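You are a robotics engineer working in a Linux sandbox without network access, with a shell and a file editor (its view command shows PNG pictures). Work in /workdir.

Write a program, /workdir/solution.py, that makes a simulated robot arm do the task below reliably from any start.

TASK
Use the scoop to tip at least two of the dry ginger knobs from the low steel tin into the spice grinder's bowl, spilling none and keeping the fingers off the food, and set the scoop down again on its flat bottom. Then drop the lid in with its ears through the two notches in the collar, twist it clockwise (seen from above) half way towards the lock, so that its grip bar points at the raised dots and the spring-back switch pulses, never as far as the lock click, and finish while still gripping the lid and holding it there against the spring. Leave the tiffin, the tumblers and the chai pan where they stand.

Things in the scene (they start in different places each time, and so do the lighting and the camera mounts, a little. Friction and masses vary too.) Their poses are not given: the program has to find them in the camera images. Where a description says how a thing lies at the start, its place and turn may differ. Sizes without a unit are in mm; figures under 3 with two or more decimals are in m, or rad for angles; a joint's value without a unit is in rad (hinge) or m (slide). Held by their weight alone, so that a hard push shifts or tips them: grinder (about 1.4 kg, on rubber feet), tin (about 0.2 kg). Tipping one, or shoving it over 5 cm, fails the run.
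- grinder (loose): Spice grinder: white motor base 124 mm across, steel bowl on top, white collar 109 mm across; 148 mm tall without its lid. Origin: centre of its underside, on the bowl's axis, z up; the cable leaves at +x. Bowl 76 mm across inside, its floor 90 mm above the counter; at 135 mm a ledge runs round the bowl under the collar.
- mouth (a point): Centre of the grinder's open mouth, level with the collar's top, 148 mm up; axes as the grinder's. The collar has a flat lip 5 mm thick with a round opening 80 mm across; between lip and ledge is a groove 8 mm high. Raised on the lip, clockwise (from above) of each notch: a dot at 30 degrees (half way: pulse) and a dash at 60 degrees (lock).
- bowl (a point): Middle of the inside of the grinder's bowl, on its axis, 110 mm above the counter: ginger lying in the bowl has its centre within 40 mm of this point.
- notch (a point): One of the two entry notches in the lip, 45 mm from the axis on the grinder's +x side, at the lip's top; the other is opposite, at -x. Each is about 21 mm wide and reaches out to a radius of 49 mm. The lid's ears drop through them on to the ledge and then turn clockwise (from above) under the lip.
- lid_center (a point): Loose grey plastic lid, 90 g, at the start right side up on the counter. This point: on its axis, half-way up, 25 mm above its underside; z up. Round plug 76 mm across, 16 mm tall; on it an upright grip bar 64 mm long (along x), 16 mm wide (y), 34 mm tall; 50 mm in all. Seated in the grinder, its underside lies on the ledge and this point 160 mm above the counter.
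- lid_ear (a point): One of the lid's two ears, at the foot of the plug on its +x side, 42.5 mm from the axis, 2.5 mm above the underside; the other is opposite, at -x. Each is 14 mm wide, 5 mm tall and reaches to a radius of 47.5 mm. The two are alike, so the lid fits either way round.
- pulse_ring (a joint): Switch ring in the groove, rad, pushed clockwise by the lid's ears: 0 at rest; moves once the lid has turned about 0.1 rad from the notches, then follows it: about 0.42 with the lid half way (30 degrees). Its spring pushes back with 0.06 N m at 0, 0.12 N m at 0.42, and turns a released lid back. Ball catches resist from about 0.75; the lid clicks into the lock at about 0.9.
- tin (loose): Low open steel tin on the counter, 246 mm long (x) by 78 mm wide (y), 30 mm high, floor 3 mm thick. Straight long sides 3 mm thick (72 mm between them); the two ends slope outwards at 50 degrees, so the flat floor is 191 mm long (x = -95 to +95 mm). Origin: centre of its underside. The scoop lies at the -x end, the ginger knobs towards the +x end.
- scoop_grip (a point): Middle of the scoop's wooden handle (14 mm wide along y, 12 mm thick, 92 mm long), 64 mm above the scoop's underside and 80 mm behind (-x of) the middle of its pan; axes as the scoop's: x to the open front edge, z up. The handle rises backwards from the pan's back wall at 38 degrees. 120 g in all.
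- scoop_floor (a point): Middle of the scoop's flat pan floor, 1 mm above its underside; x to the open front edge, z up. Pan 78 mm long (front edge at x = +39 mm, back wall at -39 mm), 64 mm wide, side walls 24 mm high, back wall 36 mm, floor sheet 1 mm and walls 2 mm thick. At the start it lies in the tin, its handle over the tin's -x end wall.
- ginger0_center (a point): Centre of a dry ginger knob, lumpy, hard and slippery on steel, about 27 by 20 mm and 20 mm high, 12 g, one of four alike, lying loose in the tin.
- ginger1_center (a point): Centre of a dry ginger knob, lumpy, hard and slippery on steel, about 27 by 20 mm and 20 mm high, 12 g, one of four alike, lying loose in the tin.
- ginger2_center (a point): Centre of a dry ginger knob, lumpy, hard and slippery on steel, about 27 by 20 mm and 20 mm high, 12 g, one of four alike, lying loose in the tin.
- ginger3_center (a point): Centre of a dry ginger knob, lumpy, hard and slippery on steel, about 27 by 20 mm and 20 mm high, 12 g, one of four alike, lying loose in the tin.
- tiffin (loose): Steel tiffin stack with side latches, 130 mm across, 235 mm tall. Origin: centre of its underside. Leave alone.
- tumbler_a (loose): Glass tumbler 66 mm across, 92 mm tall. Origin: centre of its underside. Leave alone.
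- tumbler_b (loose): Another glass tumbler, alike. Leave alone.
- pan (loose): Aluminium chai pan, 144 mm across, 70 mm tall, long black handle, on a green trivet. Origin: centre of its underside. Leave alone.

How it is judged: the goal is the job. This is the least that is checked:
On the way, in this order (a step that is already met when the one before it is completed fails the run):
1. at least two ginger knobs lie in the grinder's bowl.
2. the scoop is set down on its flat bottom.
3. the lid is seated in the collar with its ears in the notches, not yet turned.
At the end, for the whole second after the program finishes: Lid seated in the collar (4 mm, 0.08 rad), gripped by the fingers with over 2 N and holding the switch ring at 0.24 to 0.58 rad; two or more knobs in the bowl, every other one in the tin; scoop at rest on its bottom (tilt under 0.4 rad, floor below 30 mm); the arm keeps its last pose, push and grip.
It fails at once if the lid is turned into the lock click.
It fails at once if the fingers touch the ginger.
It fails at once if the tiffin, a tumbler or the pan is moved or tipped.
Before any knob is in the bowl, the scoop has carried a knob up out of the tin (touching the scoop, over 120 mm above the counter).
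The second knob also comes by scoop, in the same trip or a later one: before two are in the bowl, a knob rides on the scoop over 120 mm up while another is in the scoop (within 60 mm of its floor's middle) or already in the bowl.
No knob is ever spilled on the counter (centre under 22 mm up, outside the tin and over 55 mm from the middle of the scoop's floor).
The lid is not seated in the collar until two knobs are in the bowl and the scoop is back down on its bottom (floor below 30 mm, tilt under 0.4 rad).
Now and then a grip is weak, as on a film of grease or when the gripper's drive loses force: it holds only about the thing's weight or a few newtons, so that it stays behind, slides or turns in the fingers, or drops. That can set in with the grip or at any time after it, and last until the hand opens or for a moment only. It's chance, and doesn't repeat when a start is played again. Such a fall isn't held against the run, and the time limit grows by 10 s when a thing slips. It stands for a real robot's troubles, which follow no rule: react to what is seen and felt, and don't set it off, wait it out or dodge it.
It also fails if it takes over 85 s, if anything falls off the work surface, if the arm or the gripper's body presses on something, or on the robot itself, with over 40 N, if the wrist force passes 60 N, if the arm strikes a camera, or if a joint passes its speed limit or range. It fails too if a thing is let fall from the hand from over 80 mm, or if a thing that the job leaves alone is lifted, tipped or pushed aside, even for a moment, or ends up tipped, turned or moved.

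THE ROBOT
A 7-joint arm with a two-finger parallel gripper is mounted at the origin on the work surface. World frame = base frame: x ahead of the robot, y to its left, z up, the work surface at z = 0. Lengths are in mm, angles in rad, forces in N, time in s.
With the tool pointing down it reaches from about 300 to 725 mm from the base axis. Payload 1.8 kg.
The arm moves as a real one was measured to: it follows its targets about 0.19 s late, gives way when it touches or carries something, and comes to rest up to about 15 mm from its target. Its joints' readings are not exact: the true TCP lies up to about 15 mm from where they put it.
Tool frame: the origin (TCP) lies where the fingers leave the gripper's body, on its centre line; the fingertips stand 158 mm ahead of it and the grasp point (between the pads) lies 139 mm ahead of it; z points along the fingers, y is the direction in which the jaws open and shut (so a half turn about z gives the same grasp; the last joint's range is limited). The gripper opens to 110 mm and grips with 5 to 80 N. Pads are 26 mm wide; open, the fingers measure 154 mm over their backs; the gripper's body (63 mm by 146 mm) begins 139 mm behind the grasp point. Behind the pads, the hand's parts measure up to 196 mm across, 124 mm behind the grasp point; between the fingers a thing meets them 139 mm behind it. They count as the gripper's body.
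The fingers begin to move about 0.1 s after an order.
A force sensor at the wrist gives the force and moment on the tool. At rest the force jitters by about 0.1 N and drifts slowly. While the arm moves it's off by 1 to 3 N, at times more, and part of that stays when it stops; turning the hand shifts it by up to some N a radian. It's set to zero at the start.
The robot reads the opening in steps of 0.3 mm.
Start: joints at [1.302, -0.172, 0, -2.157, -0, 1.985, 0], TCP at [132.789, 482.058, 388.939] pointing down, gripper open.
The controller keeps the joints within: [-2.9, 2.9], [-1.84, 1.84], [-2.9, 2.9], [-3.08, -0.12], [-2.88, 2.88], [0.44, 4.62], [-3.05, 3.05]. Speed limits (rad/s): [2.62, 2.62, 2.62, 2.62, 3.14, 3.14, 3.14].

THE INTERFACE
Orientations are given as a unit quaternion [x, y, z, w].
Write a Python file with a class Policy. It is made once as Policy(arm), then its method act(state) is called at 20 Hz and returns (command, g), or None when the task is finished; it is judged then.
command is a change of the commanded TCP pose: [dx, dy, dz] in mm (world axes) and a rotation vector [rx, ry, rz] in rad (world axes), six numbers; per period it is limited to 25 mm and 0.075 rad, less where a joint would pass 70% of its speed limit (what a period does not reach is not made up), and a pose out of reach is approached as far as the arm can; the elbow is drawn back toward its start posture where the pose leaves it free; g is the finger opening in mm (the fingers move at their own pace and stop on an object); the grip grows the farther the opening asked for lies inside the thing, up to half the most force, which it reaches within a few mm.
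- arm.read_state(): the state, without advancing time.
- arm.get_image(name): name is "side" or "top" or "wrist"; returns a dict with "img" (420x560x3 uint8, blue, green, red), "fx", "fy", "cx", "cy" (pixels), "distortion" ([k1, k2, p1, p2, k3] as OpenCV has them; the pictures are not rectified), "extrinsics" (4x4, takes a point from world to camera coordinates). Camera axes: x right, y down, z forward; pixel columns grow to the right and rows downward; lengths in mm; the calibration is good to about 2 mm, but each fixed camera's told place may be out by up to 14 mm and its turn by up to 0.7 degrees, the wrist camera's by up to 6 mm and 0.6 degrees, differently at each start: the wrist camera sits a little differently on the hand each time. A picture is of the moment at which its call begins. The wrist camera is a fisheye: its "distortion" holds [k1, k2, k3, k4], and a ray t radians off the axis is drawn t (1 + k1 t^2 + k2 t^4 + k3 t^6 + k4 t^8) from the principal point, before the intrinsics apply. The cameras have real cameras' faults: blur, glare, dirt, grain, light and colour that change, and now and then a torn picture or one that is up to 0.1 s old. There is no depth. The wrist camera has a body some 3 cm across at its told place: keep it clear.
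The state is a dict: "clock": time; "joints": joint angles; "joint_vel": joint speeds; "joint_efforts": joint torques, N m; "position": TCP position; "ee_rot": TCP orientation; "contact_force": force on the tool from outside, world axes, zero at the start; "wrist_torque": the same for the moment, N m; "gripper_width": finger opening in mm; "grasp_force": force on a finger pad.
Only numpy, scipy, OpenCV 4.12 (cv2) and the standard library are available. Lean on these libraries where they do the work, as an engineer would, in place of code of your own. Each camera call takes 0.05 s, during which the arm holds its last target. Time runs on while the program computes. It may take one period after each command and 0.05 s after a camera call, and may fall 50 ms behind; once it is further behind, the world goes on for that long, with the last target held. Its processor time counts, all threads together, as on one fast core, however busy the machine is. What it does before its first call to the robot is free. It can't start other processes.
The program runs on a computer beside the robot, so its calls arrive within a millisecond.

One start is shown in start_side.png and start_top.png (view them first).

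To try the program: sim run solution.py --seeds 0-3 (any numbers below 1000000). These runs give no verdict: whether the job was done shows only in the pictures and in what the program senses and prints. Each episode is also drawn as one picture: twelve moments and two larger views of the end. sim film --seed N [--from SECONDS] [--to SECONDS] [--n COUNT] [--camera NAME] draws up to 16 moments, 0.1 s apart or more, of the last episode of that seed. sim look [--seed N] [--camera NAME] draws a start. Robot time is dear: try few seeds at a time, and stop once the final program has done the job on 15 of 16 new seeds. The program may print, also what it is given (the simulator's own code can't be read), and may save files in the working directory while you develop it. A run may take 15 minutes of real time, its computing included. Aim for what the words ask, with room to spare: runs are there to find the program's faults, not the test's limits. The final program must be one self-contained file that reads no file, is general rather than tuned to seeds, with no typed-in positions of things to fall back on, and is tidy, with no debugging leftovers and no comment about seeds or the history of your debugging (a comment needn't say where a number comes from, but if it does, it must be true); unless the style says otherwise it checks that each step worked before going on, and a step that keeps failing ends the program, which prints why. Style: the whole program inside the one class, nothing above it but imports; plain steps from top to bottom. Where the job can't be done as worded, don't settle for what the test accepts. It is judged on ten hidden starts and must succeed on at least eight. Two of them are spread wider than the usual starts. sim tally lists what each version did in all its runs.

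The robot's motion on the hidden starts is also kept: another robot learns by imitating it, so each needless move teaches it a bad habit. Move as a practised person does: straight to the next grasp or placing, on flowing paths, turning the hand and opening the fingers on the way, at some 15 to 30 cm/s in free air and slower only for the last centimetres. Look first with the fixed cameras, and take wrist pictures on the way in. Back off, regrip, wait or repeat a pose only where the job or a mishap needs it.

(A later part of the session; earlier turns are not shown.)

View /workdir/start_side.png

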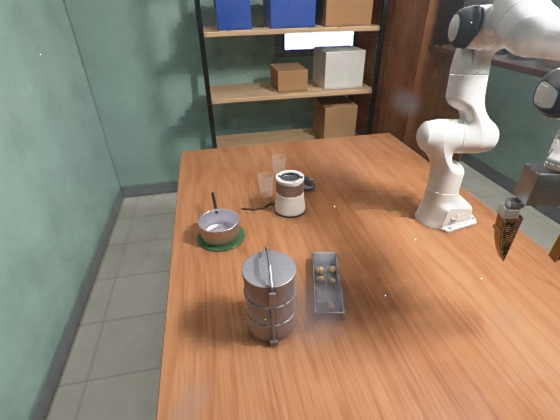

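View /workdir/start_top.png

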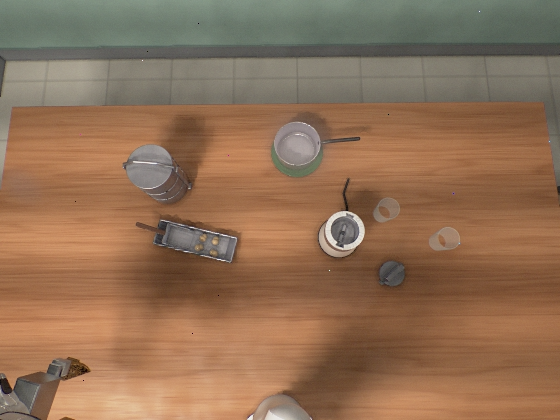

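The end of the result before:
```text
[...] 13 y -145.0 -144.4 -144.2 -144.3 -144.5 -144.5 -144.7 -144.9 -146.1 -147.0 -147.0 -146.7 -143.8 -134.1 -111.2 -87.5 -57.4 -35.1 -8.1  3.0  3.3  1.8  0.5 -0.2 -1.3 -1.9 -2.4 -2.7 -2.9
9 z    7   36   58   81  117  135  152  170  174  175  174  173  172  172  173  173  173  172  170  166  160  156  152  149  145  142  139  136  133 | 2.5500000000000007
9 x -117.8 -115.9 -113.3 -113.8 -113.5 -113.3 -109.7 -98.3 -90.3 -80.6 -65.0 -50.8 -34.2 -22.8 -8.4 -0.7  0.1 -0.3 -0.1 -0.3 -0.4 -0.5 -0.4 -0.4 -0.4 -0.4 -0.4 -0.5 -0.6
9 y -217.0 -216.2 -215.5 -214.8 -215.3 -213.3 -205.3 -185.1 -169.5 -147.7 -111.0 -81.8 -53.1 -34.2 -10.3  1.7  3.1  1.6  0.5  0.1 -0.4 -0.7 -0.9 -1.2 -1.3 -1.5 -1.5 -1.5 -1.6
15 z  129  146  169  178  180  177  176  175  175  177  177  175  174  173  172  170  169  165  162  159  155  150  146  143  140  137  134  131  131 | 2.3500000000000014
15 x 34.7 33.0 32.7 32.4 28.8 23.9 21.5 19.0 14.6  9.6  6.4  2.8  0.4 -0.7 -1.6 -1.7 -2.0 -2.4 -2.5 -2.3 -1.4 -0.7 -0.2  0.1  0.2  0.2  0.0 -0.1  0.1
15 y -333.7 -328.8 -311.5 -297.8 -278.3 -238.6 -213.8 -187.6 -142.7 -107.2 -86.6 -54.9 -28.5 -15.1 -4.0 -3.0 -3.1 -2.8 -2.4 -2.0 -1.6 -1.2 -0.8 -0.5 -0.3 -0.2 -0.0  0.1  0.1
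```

```bash
cd /workdir && python3 an.py log 13 23.5 25.0 1 | cut -c1-125; python3 an.py fits 13 23.2 25.0;  python3 an.py log 15 5 7.5 2; python3 an.py log 15 17.5 24 3; python3 an.py fits 15 16 23
```

```text
23.51 lower_lid           643.5 -171.5  222.3  -24.4   -0.2    0.3 |e  1.4 -0.4 -2.9  0.5  0.4  0.0 |t -0.9 -1.0  6.3 -0.5 |F
23.61 lower_lid           649.6 -151.9  221.5  -19.8   -0.0    0.3 |e  2.4 -3.6 -2.5  0.1  0.2  0.1 |t -0.8 -1.1  6.2 -0.4 |F
23.66 lower_lid           652.4 -144.3  220.9  -18.3    0.0    0.3 |e  1.9 -5.8 -2.1 -0.1  0.2  0.1 |t -0.8 -1.3  6.2 -0.4 |F
23.71 lower_lid           654.8 -138.8  220.1  -17.0    0.1    0.3 |e  1.7 -6.6 -1.8 -0.1  0.1  0.1 |t -0.7 -1.5  6.1 -0.4 |F
23.81 lower_lid           658.2 -133.2  218.3  -15.1    0.1    0.2 |e  1.7 -5.2 -0.9 -0.1  0.1  0.1 |t -0.6 -2.0  6.0 -0.4 |F
23.86 lower_lid           658.8 -132.6  217.4  -14.7    0.1    0.2 |e  1.9 -4.4 -0.4 -0.1  0.1  0.1 |t -0.5 -2.2  6.0 -0.4 |F
23.91 lower_lid           658.8 -132.8  216.6  -14.4    0.2    0.2 |e  2.1 -3.4 -0.1 -0.1  0.0  0.1 |t -0.3 -2.6  6.0 -0.4 |F
24.01 lower_lid           658.4 -133.8  215.3  -14.1    0.3    0.2 |e  2.9 -1.7  0.0 -0.2 -0.1  0.2 |t  0.4 -2.9  6.0 -0.4 |F
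24.06 lower_lid           658.3 -134.3  215.0  -14.1    0.3    0.2 |e  3.1 -1.3 -0.1 -0.3 -0.1  0.2 |t  0.8 -3.1  6.0 -0.5 |F
24.11 lower_lid           658.2 -134.7  214.7  -14.0    0.3    0.2 |e  3.2 -1.0 -0.4 -0.3 -0.1  0.2 |t  1.1 -3.2  6.0 -0.5 |F
24.21 lower_lid           658.7 -135.6  214.2  -13.9    0.2    0.2 |e  2.6 -0.4 -1.2 -0.3 -0.0  0.2 |t  1.8 -3.3  5.7 -0.5 |F
24.26 lower_lid           659.0 -135.9  213.8  -13.9    0.2    0.1 |e  2.2 -0.1 -1.3 -0.3 -0.0  0.2 |t  2.0 -3.3  5.5 -0.5 |F
24.31 lower_lid           659.3 -136.3  213.2  -13.9    0.2    0.1 |e  1.8  0.1 -1.6 -0.3  0.0  0.2 |t  2.2 -3.3  5.3 -0.5 |F
24.41 lower_lid           660.1 -137.0  211.5  -13.8    0.1    0.1 |e  1.0  0.6 -1.8 -0.2  0.1  0.2 |t  2.5 -3.1  4.9 -0.5 |F
24.46 lower_lid/land      660.4 -137.3  210.3  -13.8    0.1    0.1 |e  0.6  0.9 -1.5 -0.2  0.1  0.2 |t  2.5 -3.0  4.9 -0.4 |F
24.51 lower_lid/land      660.7 -137.6  209.1  -13.8    0.1    0.1 |e  0.3  1.2 -1.5 -0.2  0.1  0.2 |t  2.6 -2.9  4.9 -0.4 |F
24.56 lower_lid/land      661.2 -137.9  207.6  -13.8    0.1    0.1 |e -0.1  1.4 -1.5 -0.1  0.1  0.2 |t  2.6 -2.7  4.9 -0.4 |F
24.61 lower_lid/land      661.6 -138.2  205.9  -13.8    0.1    0.1 |e -0.5  1.7 -1.3 -0.1  0.1  0.2 |t  2.5 -2.6  4.9 -0.4 |F
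24.66 lower_lid/land      661.9 -138.4  204.0  -13.8    0.1    0.2 |e -0.8  1.9 -0.9 -0.1  0.1  0.2 |t  2.4 -2.3  4.9 -0.4 |F
24.71 lower_lid/land      662.0 -138.6  202.0  -13.9    0.2    0.2 |e -1.0  2.1 -0.5 -0.1  0.0  0.2 |t  2.3 -2.1  4.9 -0.4 |F
24.76 lower_lid/land      662.1 -138.7  200.0  -13.9    0.2    0.2 |e -1.0  2.3 -0.4 -0.1  0.0  0.2 |t  2.2 -1.8  4.9 -0.4 |F
24.81 lower_lid/land      662.0 -138.9  198.0  -13.9    0.2    0.2 |e -0.9  2.5 -0.1 -0.2  0.0  0.2 |t  2.1 -1.5  4.9 -0.4 |F
24.86 lower_lid/land      662.0 -138.9  196.4  -13.9    0.2    0.1 |e -0.9  2.6 -0.1 -0.2  0.0  0.2 |t  2.0 -1.3  4.9 -0.4 |F
24.91 lower_lid           662.1 -138.7  196.4  -13.9    0.2    0.1 |e -1.0  2.4 -1.9 -0.2  0.0  0.2 |t  1.9 -1.0  4.7 -0.4 |F
75 23.31 lower_lid              lid        627.5  -216.1   179.2   -34.9    -0.4     0.0  0.73  |  -0.5   0.8   0.2  -0.1  -0.0
75 23.31 lower_lid              grinder    658.3  -137.0    -0.3   -14.5    -0.0     0.0  0.68  |   0.6   1.1  -1.0   0.9   0.0
76 23.51 lower_lid              lid        640.9  -172.8   177.7   -24.8    -0.4    -0.0  0.66  |  -0.3   0.4  -0.3  -0.4  -0.0
76 23.51 lower_lid              grinder    659.0  -136.8     0.1   -15.0    -0.0     0.0  0.74  |   0.7   0.1   0.3  -0.5   0.0
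77 23.71 lower_lid              lid        653.3  -140.7   176.4   -16.7    -0.2    -0.1  0.71  |   0.8   0.2   0.6   0.3  -0.0
77 23.71 lower_lid              grinder    659.3  -138.8     4.8   -13.7     0.0     0.0  0.92  |   0.3  -1.9   4.7   1.3   0.0
78 23.91 lower_lid              lid        657.2  -134.9   172.5   -14.3    -0.0    -0.1  0.77  |   0.6   0.1   0.3   0.2  -0.0
78 23.91 lower_lid              grinder    659.5  -138.3     6.1   -13.7     0.0     0.0  0.94  |   0.2   0.4   1.3  -0.0   0.0
79 24.11 lower_lid              lid        656.3  -136.8   170.6   -13.8     0.1    -0.2  0.76  |   0.6   0.1   0.2   0.2  -0.0
79 24.11 lower_lid              grinder    659.4  -138.6     6.2   -13.8     0.0     0.0  0.95  |  -0.1  -0.3   0.1  -0.1   0.0
80 24.31 lower_lid              lid        657.8  -138.4   169.4   -13.7    -0.0    -0.2  0.73  |   0.7   0.1   0.5   0.2  -0.0
80 24.31 lower_lid              grinder    659.5  -138.2     6.5   -14.1     0.0     0.0  0.98  |   0.1   0.4   0.3  -0.3   0.0
81 24.91 lower_lid/land         lid        660.2  -141.0   152.6   -13.7    -0.0    -0.2  0.74  |   0.4  -0.0   0.5   0.3  -0.0
81 24.91 lower_lid/land         grinder    659.3  -137.7     6.3   -13.9     0.0     0.0  0.91  |  -0.2   0.5  -0.2   0.2   0.0
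 5.02 grip_scoop/reach    517.0  461.3   77.3  -93.8   -9.3   -0.5 |e  1.6 -2.9  2.6  0.1 -0.4  0.6 |t  1.7  1.5  5.0 -0.1 |F -0.2 -1.2  0.4  0.44 -0.19 -0.03 |40.0 0.0
 5.12 grip_scoop/reach    517.3  461.3   77.2  -93.8   -9.4   -0.4 |e  1.3 -2.9  2.7  0.1 -0.4  0.5 |t  2.1  0.8  5.7 -0.2 |F -0.5 -1.5  0.4  0.42 -0.19 -0.03 |40.0 0.0
 5.22 grip_scoop/reach    517.9  460.7   77.2  -93.8   -9.5   -0.3 |e  0.8 -2.3  2.7  0.1 -0.3  0.3 |t  2.3  0.2  6.3 -0.2 |F -0.3 -1.6  0.2  0.42 -0.18 -0.03 |40.0 0.0
 5.32 grip_scoop/close_o  518.5  460.1   77.1  -93.8   -9.6   -0.2 |e  0.1 -1.6  2.8  0.1 -0.2  0.2 |t  2.4 -0.3  7.0 -0.3 |F -0.5 -1.3  0.3  0.42 -0.18 -0.02 |40.0 0.0
 5.42 grip_scoop/close_o  519.0  459.6   77.2  -93.7   -9.6   -0.1 |e -0.3 -1.2  2.7  0.1 -0.1  0.2 |t  2.3 -0.6  7.7 -0.3 |F -1.0 -1.1  1.0  0.49  0.10 -0.08 |31.0 0.9
 5.52 scoop_up            518.5  460.4   77.5  -93.8   -9.6   -0.1 |e  0.1 -2.0  2.5  0.1 -0.2  0.2 |t  2.3 -1.0  8.1 -0.3 |F -0.6 -1.2 -0.4  0.45 -0.23 -0.04 |11.7 39.4
 5.72 scoop_up            518.5  460.4   77.6  -93.8   -9.6   -0.1 |e  0.0 -2.5  2.3  0.1 -0.1  0.1 |t  2.3 -2.2  8.1 -0.3 |F -1.2 -1.4 -0.3  0.47  0.03 -0.12 |12.0 18.2
 5.82 scoop_up            518.8  459.9   78.1  -94.1   -9.5    0.0 |e -0.5 -3.6  1.8  0.1 -0.1  0.0 |t  2.3 -2.9  8.1 -0.3 |F -1.2  0.0 -0.3  0.80 -0.00 -0.11 |12.2 16.9
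 5.97 scoop_up            519.2  454.4   80.5  -95.2   -8.9    0.4 |e -1.6 -3.9 -0.8  0.4 -0.3 -0.4 |t  1.8 -4.1  8.1 -0.3 |F -0.6  0.2 -0.8  0.72 -0.09 -0.07 |12.2 16.9
 6.12 recover_scoop/lay_  519.0  441.4   82.4  -96.2   -8.4    0.5 |e -2.6 -1.1 -3.0  0.3 -0.2 -0.5 |t  1.2 -4.7  8.1 -0.3 |F -1.1 -0.5 -0.0  0.61 -0.20 -0.04 |12.2 16.9
 6.22 recover_scoop/lay_  518.2  431.2   83.1  -96.8   -8.4    0.2 |e -2.4  4.9 -3.8  0.5 -0.0 -0.3 |t  0.7 -3.9  8.1 -0.3 |F -1.7 -3.2  0.4  0.17  0.14 -0.06 |12.2 16.9
 6.32 recover_scoop/lay_  518.4  430.3   83.3  -97.0   -8.4   -0.0 |e -2.7  5.4 -4.3  0.3  0.0 -0.1 |t -0.0 -2.6  8.1 -0.3 |F -0.3 -2.3 -0.2  0.20 -0.31  0.01 |12.2 16.9
 6.42 recover_scoop/lay_  516.3  434.6   82.6  -97.1   -8.5   -0.2 |e -0.2  5.2 -4.0  0.2  0.0  0.1 |t -0.2 -1.4  8.1 -0.3 |F -0.3 -2.5  0.1  0.23 -0.28 -0.00 |12.2 16.9
 6.52 recover_scoop/lay_  513.9  442.1   81.4  -97.2   -8.5   -0.4 |e  2.8  2.8 -3.3  0.1 -0.1  0.3 |t  0.2 -0.7  8.1 -0.3 |F  0.1 -1.3 -0.6  0.33 -0.26 -0.02 |12.2 16.9
 6.62 recover_scoop/lay_  512.9  448.3   80.2  -97.3   -8.5   -0.5 |e  4.3  0.4 -2.5 -0.1 -0.2  0.3 |t  1.2 -0.4  8.1 -0.3 |F  0.3 -1.1 -0.6  0.28 -0.47  0.05 |12.2 16.9
 6.72 recover_scoop/lay_  513.4  450.9   79.3  -97.3   -8.5   -0.3 |e  4.1 -0.0 -1.8 -0.1 -0.2  0.2 |t  2.2 -0.5  8.1 -0.3 |F -0.6 -1.6 -0.5  0.33 -0.31  0.00 |12.2 16.9
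 6.82 recover_scoop/rele  514.0  451.1   79.2  -97.4   -8.6   -0.3 |e  3.5  0.4 -1.8 -0.1 -0.1  0.1 |t  3.1 -0.4  8.1 -0.3 |F -0.5 -1.5 -0.7  0.30 -0.27 -0.02 |12.0 16.9
 6.92 recover_scoop/rele  514.5  451.2   79.8  -97.4   -8.7   -0.2 |e  3.0  0.4 -2.3 -0.0 -0.1  0.1 |t  3.9 -0.3  8.1 -0.3 |F -0.7 -1.5 -0.4  0.34 -0.23 -0.03 |12.0 16.9
 7.02 recover_scoop/rele  515.2  451.7   80.8  -97.5   -8.6   -0.2 |e  2.3 -0.1 -3.3 -0.0 -0.1 -0.0 |t  4.5 -0.3  8.1 -0.3 |F -0.8 -1.0  0.5  0.38 -0.20 -0.04 |33.2 0.0
 7.12 grip_scoop/reach    516.1  452.1   81.9  -97.5   -8.6   -0.1 |e  1.4 -0.5 -4.4  0.0 -0.2 -0.1 |t  4.9 -0.4  7.5 -0.3 |F -0.3 -1.2  0.5  0.39 -0.21 -0.03 |39.2 0.0
 7.32 grip_scoop/reach    517.2  451.8   82.3  -97.5   -8.6   -0.0 |e  0.3 -0.2 -4.7  0.0 -0.2 -0.1 |t  5.2 -0.5  5.1 -0.4 |F -0.7 -1.7  0.7  0.38 -0.21 -0.03 |40.0 0.0
 7.42 grip_scoop/reach    517.4  451.3   81.6  -97.5   -8.7   -0.0 |e -0.1  0.3 -3.8 -0.0 -0.1 -0.1 |t  5.2 -0.5  4.1 -0.5 |F -0.4 -1.4  0.3  0.39 -0.20 -0.04 |40.0 0.0
17.57 set_scoop_down      493.0  117.0  285.2  -97.2    1.6    1.3 |e  1.0 -9.4 -2.2 -0.3 -0.1 -0.1 |t  6.7  5.3  2.9 -2.0 |F -0.3 -2.7 -2.0 -0.06 -0.05 -0.03 |10.6 40.0
17.77 set_scoop_down      480.1  152.1  280.3  -97.8   -0.5    1.5 |e -3.1  0.3 -2.6  0.2 -0.1 -0.4 |t  6.6  5.1  2.8 -2.0 |F -0.4 -1.0 -1.8  0.11 -0.09 -0.04 |10.6 40.0
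17.92 set_scoop_down      467.3  183.2  275.9  -97.8   -1.9    1.5 |e -3.6  3.8 -2.3  0.1 -0.5 -0.5 |t  6.4  5.2  2.7 -2.0 |F -0.2 -3.8 -0.5 -0.03 -0.22 -0.02 |10.6 40.0
18.12 set_scoop_down      442.4  239.0  267.6  -97.5   -6.0    0.8 |e  0.7  0.5 -0.4 -0.0  0.2  0.2 |t  6.4  5.3  2.6 -2.0 |F -1.4 -0.6 -1.1  0.53 -0.05 -0.06 |10.6 40.0
18.32 set_scoop_down      426.1  286.3  260.9  -97.2   -9.3    0.7 |e -0.8 -1.4  0.1 -0.2  0.1  0.2 |t  6.4  5.2  2.7 -2.0 |F -1.5 -1.4 -1.1  0.56 -0.13 -0.05 |10.6 40.0
18.47 set_scoop_down      416.6  315.9  253.8  -97.1  -11.1    0.8 |e -3.6  0.2 -2.0 -0.2 -0.2  0.1 |t  6.3  5.1  2.6 -2.0 |F -0.0 -2.0  0.2  0.47 -0.15 -0.03 |10.6 40.0
18.67 set_scoop_down      400.4  350.7  223.0  -96.9  -13.2    1.0 |e -0.3 -1.9 -0.0 -0.2 -0.0 -0.2 |t  6.1  5.0  2.5 -2.0 |F -0.6  0.1 -0.5  0.97 -0.12 -0.05 |10.6 40.0
18.82 set_scoop_down      393.1  365.3  194.4  -96.8  -14.2    0.9 |e  1.6 -2.8  1.0 -0.3  0.2 -0.1 |t  6.3  4.8  2.6 -2.0 |F -0.7 -0.4  0.1  0.86 -0.14 -0.05 |10.6 40.0
19.02 set_scoop_down/lan  392.3  372.7  149.3  -96.9  -14.4    0.9 |e -0.5 -3.1  3.2 -0.3  0.0 -0.1 |t  6.3  4.5  2.7 -2.0 |F -0.8 -1.5 -3.1  0.96 -0.23 -0.03 |10.6 40.0
19.17 set_scoop_down/lan  393.0  370.3  124.1  -97.1  -14.6    0.6 |e -1.3 -0.5  3.6 -0.2  0.2  0.2 |t  6.2  4.4  2.7 -2.0 |F  0.2 -2.0 -1.0  0.83 -0.23 -0.02 |10.6 40.0
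19.32 set_scoop_down/lan  394.3  369.7  105.0  -97.2  -14.6    0.7 |e -2.6  0.3  4.2 -0.2  0.1  0.2 |t  5.8  4.4  2.7 -1.9 |F -0.8 -1.0 -1.6  0.83 -0.27 -0.02 |10.6 40.0
19.47 set_scoop_down/lan  393.6  370.3   94.4  -97.2  -14.6    0.6 |e -1.9 -0.3  3.0 -0.2  0.1  0.2 |t  5.2  4.4  2.7 -1.9 |F -0.3 -1.4 -1.7  0.84 -0.22 -0.03 |10.6 40.0
19.62 set_scoop_down/lan  393.3  371.3   89.6  -97.3  -14.5    0.8 |e -1.5 -1.3  1.2 -0.2  0.0  0.0 |t  4.7  4.1  2.7 -1.9 |F -0.6 -1.1 -0.6  0.83 -0.21 -0.03 |10.6 40.0
19.77 set_scoop_down/lan  393.2  371.0   85.0  -97.3  -14.4    1.0 |e -1.4 -1.1 -0.5 -0.1 -0.0 -0.1 |t  4.2  3.7  2.7 -1.9 |F -0.9 -1.2 -0.7  0.82 -0.20 -0.02 |10.6 40.0
19.92 set_scoop_down/lan  393.2  369.7   79.7  -97.4  -14.5    1.0 |e -1.4  0.2 -0.2 -0.1  0.0 -0.2 |t  3.7  3.6  2.7 -1.9 |F -0.8 -1.2 -1.1  0.82 -0.20 -0.02 |10.6 40.0
20.07 set_scoop_down/lan  393.6  369.4   76.8  -97.4  -14.6    1.1 |e -1.8  0.6 -0.2 -0.1  0.1 -0.3 |t  3.1  3.8  2.7 -1.8 |F -0.6 -0.5  0.0  0.82 -0.07 -0.09 |10.6 40.0
20.22 set_scoop_down/lan  393.5  369.5   76.7  -97.3  -14.7    1.3 |e -1.7  0.4 -0.9 -0.1  0.2 -0.4 |t  2.4  4.0  2.7 -1.8 |F -0.8 -0.7  0.3  0.79  0.01 -0.12 |10.6 40.0
20.37 recover_scoop       393.6  369.5   76.6  -97.3  -14.8    1.4 |e -1.8  0.5 -0.9 -0.1  0.3 -0.5 |t  1.8  4.2  2.7 -1.7 |F -1.1 -0.5  0.3  0.79  0.05 -0.14 |10.6 40.0
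20.57 recover_scoop       394.2  368.7   76.6  -97.4  -14.9    1.5 |e -2.5  1.3  0.4 -0.1  0.4 -0.6 |t  0.7  4.7  2.7 -1.5 |F -0.6 -0.7 -0.0  0.82 -0.09 -0.07 |10.6 40.0
20.72 recover_scoop       393.1  368.9   80.7  -97.8  -14.7    1.1 |e -1.3  1.1  3.7  0.3  0.2 -0.3 |t  0.1  5.0  2.7 -1.4 |F -0.9 -1.4 -1.7  0.86 -0.21 -0.03 |10.6 40.0
20.87 recover_scoop       392.4  371.0   93.9  -97.7  -14.2    0.5 |e -0.6 -1.0  2.7  0.3 -0.3  0.4 |t -0.1  4.9  2.7 -1.4 |F -0.7 -0.9 -0.2  0.81 -0.22 -0.04 |10.6 40.0
21.02 recover_scoop       394.0  372.4  105.7  -97.6  -13.9    0.6 |e -1.4 -2.1 -1.6  0.2 -0.5  0.3 |t -0.4  4.3  2.7 -1.6 |F -0.5 -1.1  0.3  0.75 -0.22 -0.03 |10.6 40.0
21.22 recover_scoop/lay_  395.1  372.1  107.1  -97.6  -14.1    0.7 |e  0.8 -0.5 -1.5  0.1 -0.3  0.2 |t -0.5  3.7  2.7 -1.8 |F -0.3 -1.4 -0.9  0.79 -0.21 -0.03 |10.6 40.0
21.37 recover_scoop/lay_  395.2  370.8  104.2  -97.6  -14.3    0.6 |e  1.8  1.2 -1.2  0.1 -0.1  0.3 |t  0.1  4.0  2.7 -1.9 |F -0.7 -1.5 -0.6  0.77 -0.25 -0.02 |10.6 40.0
21.52 recover_scoop/lay_  393.9  370.5   98.1  -97.4  -14.2    0.7 |e  1.4  0.8 -0.8  0.0 -0.1  0.2 |t  0.6  4.3  2.7 -1.9 |F -0.4 -0.9 -0.8  0.80 -0.25 -0.02 |10.6 40.0
21.67 recover_scoop/lay_  390.9  369.9   91.9  -97.1  -14.3    0.6 |e  2.0  0.3  0.2 -0.2  0.0  0.3 |t  1.2  4.5  2.7 -1.9 |F -0.5 -1.6 -1.1  0.81 -0.20 -0.03 |10.6 40.0
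21.82 recover_scoop/lay_  390.1  370.1   89.7  -97.0  -14.4    0.6 |e  1.8 -0.1  0.3 -0.3  0.1  0.3 |t  2.0  4.5  2.7 -1.9 |F -0.8 -0.9 -1.0  0.82 -0.20 -0.03 |10.6 40.0
21.97 recover_scoop/rele  391.4  370.1   89.7  -97.1  -14.3    0.8 |e  0.5 -0.2  0.1 -0.2  0.0  0.1 |t  2.3  4.4  2.7 -1.9 |F -0.6 -1.1 -1.0  0.81 -0.22 -0.03 |10.6 40.0
22.12 recover_scoop/rele  392.3  369.4   89.8  -97.2  -14.4    0.9 |e -0.4  0.5  0.1 -0.1  0.1  0.0 |t  2.3  4.5  2.7 -1.8 |F -0.6 -1.6  0.7  0.61 -0.20 -0.02 |37.3 0.0
22.32 grip_lid/reach      392.5  369.2   89.8  -97.2  -14.4    1.0 |e -0.6  0.6  0.3 -0.1  0.1 -0.1 |t  2.0  4.8  2.8 -1.8 |F -0.6 -1.3  0.5  0.62 -0.18 -0.04 |40.0 0.0
22.47 grip_lid/reach      392.7  369.5   93.5  -97.2  -14.5    1.0 |e -0.8  0.4  3.6 -0.0  0.2 -0.1 |t  1.8  4.9  3.5 -1.8 |F -0.2 -1.2 -0.6  0.64 -0.18 -0.03 |40.0 0.0
22.62 grip_lid/reach      393.9  370.6  112.9  -97.5  -14.5    1.0 |e -2.0 -0.7  2.9  0.2  0.2 -0.1 |t  1.6  4.9  4.0 -1.7 |F  0.4 -2.6 -0.9  0.67 -0.20 -0.03 |40.0 0.0
22.77 grip_lid/reach      395.0  371.5  144.7  -97.5  -14.3    1.1 |e -3.0 -2.3 -2.2  0.2 -0.0 -0.2 |t  1.3  4.7  3.9 -1.7 |F -0.1 -0.3 -0.2  0.66 -0.19 -0.03 |40.0 0.0
22.92 grip_lid/reach      395.1  367.8  177.2  -97.2  -13.9    1.3 |e -2.3 -2.7 -6.7  0.2 -0.3 -0.4 |t  1.0  4.4  3.4 -1.7 |F  0.1 -0.6  1.7  0.66 -0.15 -0.04 |40.0 0.0
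23.07 grip_lid/reach      396.4  357.5  200.8  -96.7  -13.7    1.4 |e -1.7 -2.0 -8.6  0.1 -0.3 -0.5 |t  0.8  4.1  2.5 -1.8 |F -0.5  0.1  0.8  0.59 -0.13 -0.04 |40.0 0.0
23.22 grip_lid/reach      398.7  342.5  210.2  -95.8  -13.4    1.4 |e -1.0 -1.9 -7.6  0.0 -0.3 -0.5 |t  0.5  3.8  1.5 -1.9 |F -0.8  0.5  0.8  0.61 -0.13 -0.04 |40.0 0.0
23.37 grip_lid/reach      400.6  321.2  208.2  -94.8  -13.2    0.9 |e  1.0 -1.0 -3.5 -0.0 -0.1 -0.1 |t  0.5  3.6  0.9 -1.9 |F -0.9 -0.0 -0.3  0.62 -0.13 -0.03 |40.0 0.0
23.52 grip_lid/reach      405.3  295.6  204.5  -93.6  -12.8    0.6 |e  1.2 -0.6  0.2 -0.1 -0.1  0.2 |t  0.7  3.5  0.8 -1.9 |F  0.1  0.2 -0.5  0.63 -0.15 -0.03 |40.0 0.0
23.67 grip_lid/reach      412.2  264.7  204.4  -92.1  -12.3    0.7 |e  0.2  0.3  0.3 -0.1 -0.0  0.1 |t  0.7  3.5  0.9 -1.9 |F -1.4 -1.9  0.8  0.59 -0.14 -0.02 |40.0 0.0
23.82 grip_lid/reach      419.0  229.8  206.3  -90.5  -11.6    0.7 |e  0.1  1.2 -1.6 -0.1 -0.1  0.1 |t  0.7  3.6  0.8 -1.9 |F -1.3 -1.4  0.8  0.55 -0.11 -0.03 |40.0 0.0
23.97 grip_lid/reach      426.0  191.3  207.4  -88.6  -10.8    0.7 |e  0.5  2.0 -2.7 -0.1 -0.2  0.0 |t  0.7  3.7  0.7 -1.9 |F -0.6  0.5  0.9  0.49 -0.10 -0.03 |40.0 0.0
56 16.12 pour                   scoop      510.6    -6.9   286.7   -97.4    37.3    -0.0  0.58  |   0.8   2.0   1.1   0.5   0.7
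56 16.12 pour                   grinder    504.7   -81.6     6.8   -28.4    -0.0     0.0  0.66  |  -1.3  -1.3  -0.3  -0.2  -0.0
57 16.32 pour                   scoop      510.2   -19.4   290.7   -98.4    41.8    -0.1  0.58  |   1.3   1.8   1.7   0.2   0.9
57 16.32 pour                   grinder    504.3   -82.7     5.5   -28.5    -0.0     0.0  0.66  |  -0.4  -1.1  -1.3  -0.1  -0.0
59 16.57 pour                   scoop      510.2   -24.2   288.6   -98.2    42.2     0.2  0.50  |   1.2   2.0   1.5   0.2   1.0
60 16.87 pour                   grinder    504.7   -81.8     5.7   -28.1    -0.0     0.0  0.63  |   0.4   0.8   0.2   0.4  -0.0
61 16.97 set_scoop_down         scoop      514.0     4.8   285.6   -97.8    31.6    -0.9  0.61  |   0.3   2.4   0.8   0.9   0.4
62 17.32 set_scoop_down         scoop      512.0    67.5   280.3   -97.4    16.8    -0.1  0.55  |   0.1   2.6   0.5   0.8   0.7
63 17.67 set_scoop_down         scoop      495.1   138.6   269.7   -97.7    14.5     0.5  0.83  |   0.0   0.8  -0.2  -0.2  -0.1
64 18.02 set_scoop_down         scoop      462.2   213.6   257.6   -98.4    10.3     0.1  0.95  |   0.2   0.5  -0.6  -0.8   0.2
65 18.22 set_scoop_down         scoop      441.2   270.0   249.3   -97.6     7.0    -0.2  0.94  |  -0.0   0.8  -0.8  -0.5   0.4
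66 18.57 set_scoop_down         scoop      416.8   338.8   227.3   -97.2     2.1     0.1  0.86  |   0.1   0.8  -0.4  -0.3   0.2
67 18.92 set_scoop_down         scoop      399.9   374.5   157.6   -96.9     0.2     0.1  0.90  |   0.0   0.7  -0.5  -0.2   0.4
68 20.37 set_scoop_down/land    scoop      400.5   372.2    62.2   -97.7    -1.5     0.5  0.89  |  -0.5   0.7  -0.4  -0.6  -0.8
69 21.07 recover_scoop          scoop      401.7   375.7    92.4   -98.0     0.3    -0.2  0.92  |  -0.1   0.7  -0.6  -0.4   0.2
70 22.17 recover_scoop/release/pause scoop      398.6   372.4    76.0   -95.6     2.2     0.4  0.69  |   1.0  -0.7   1.1   1.8   2.3
```

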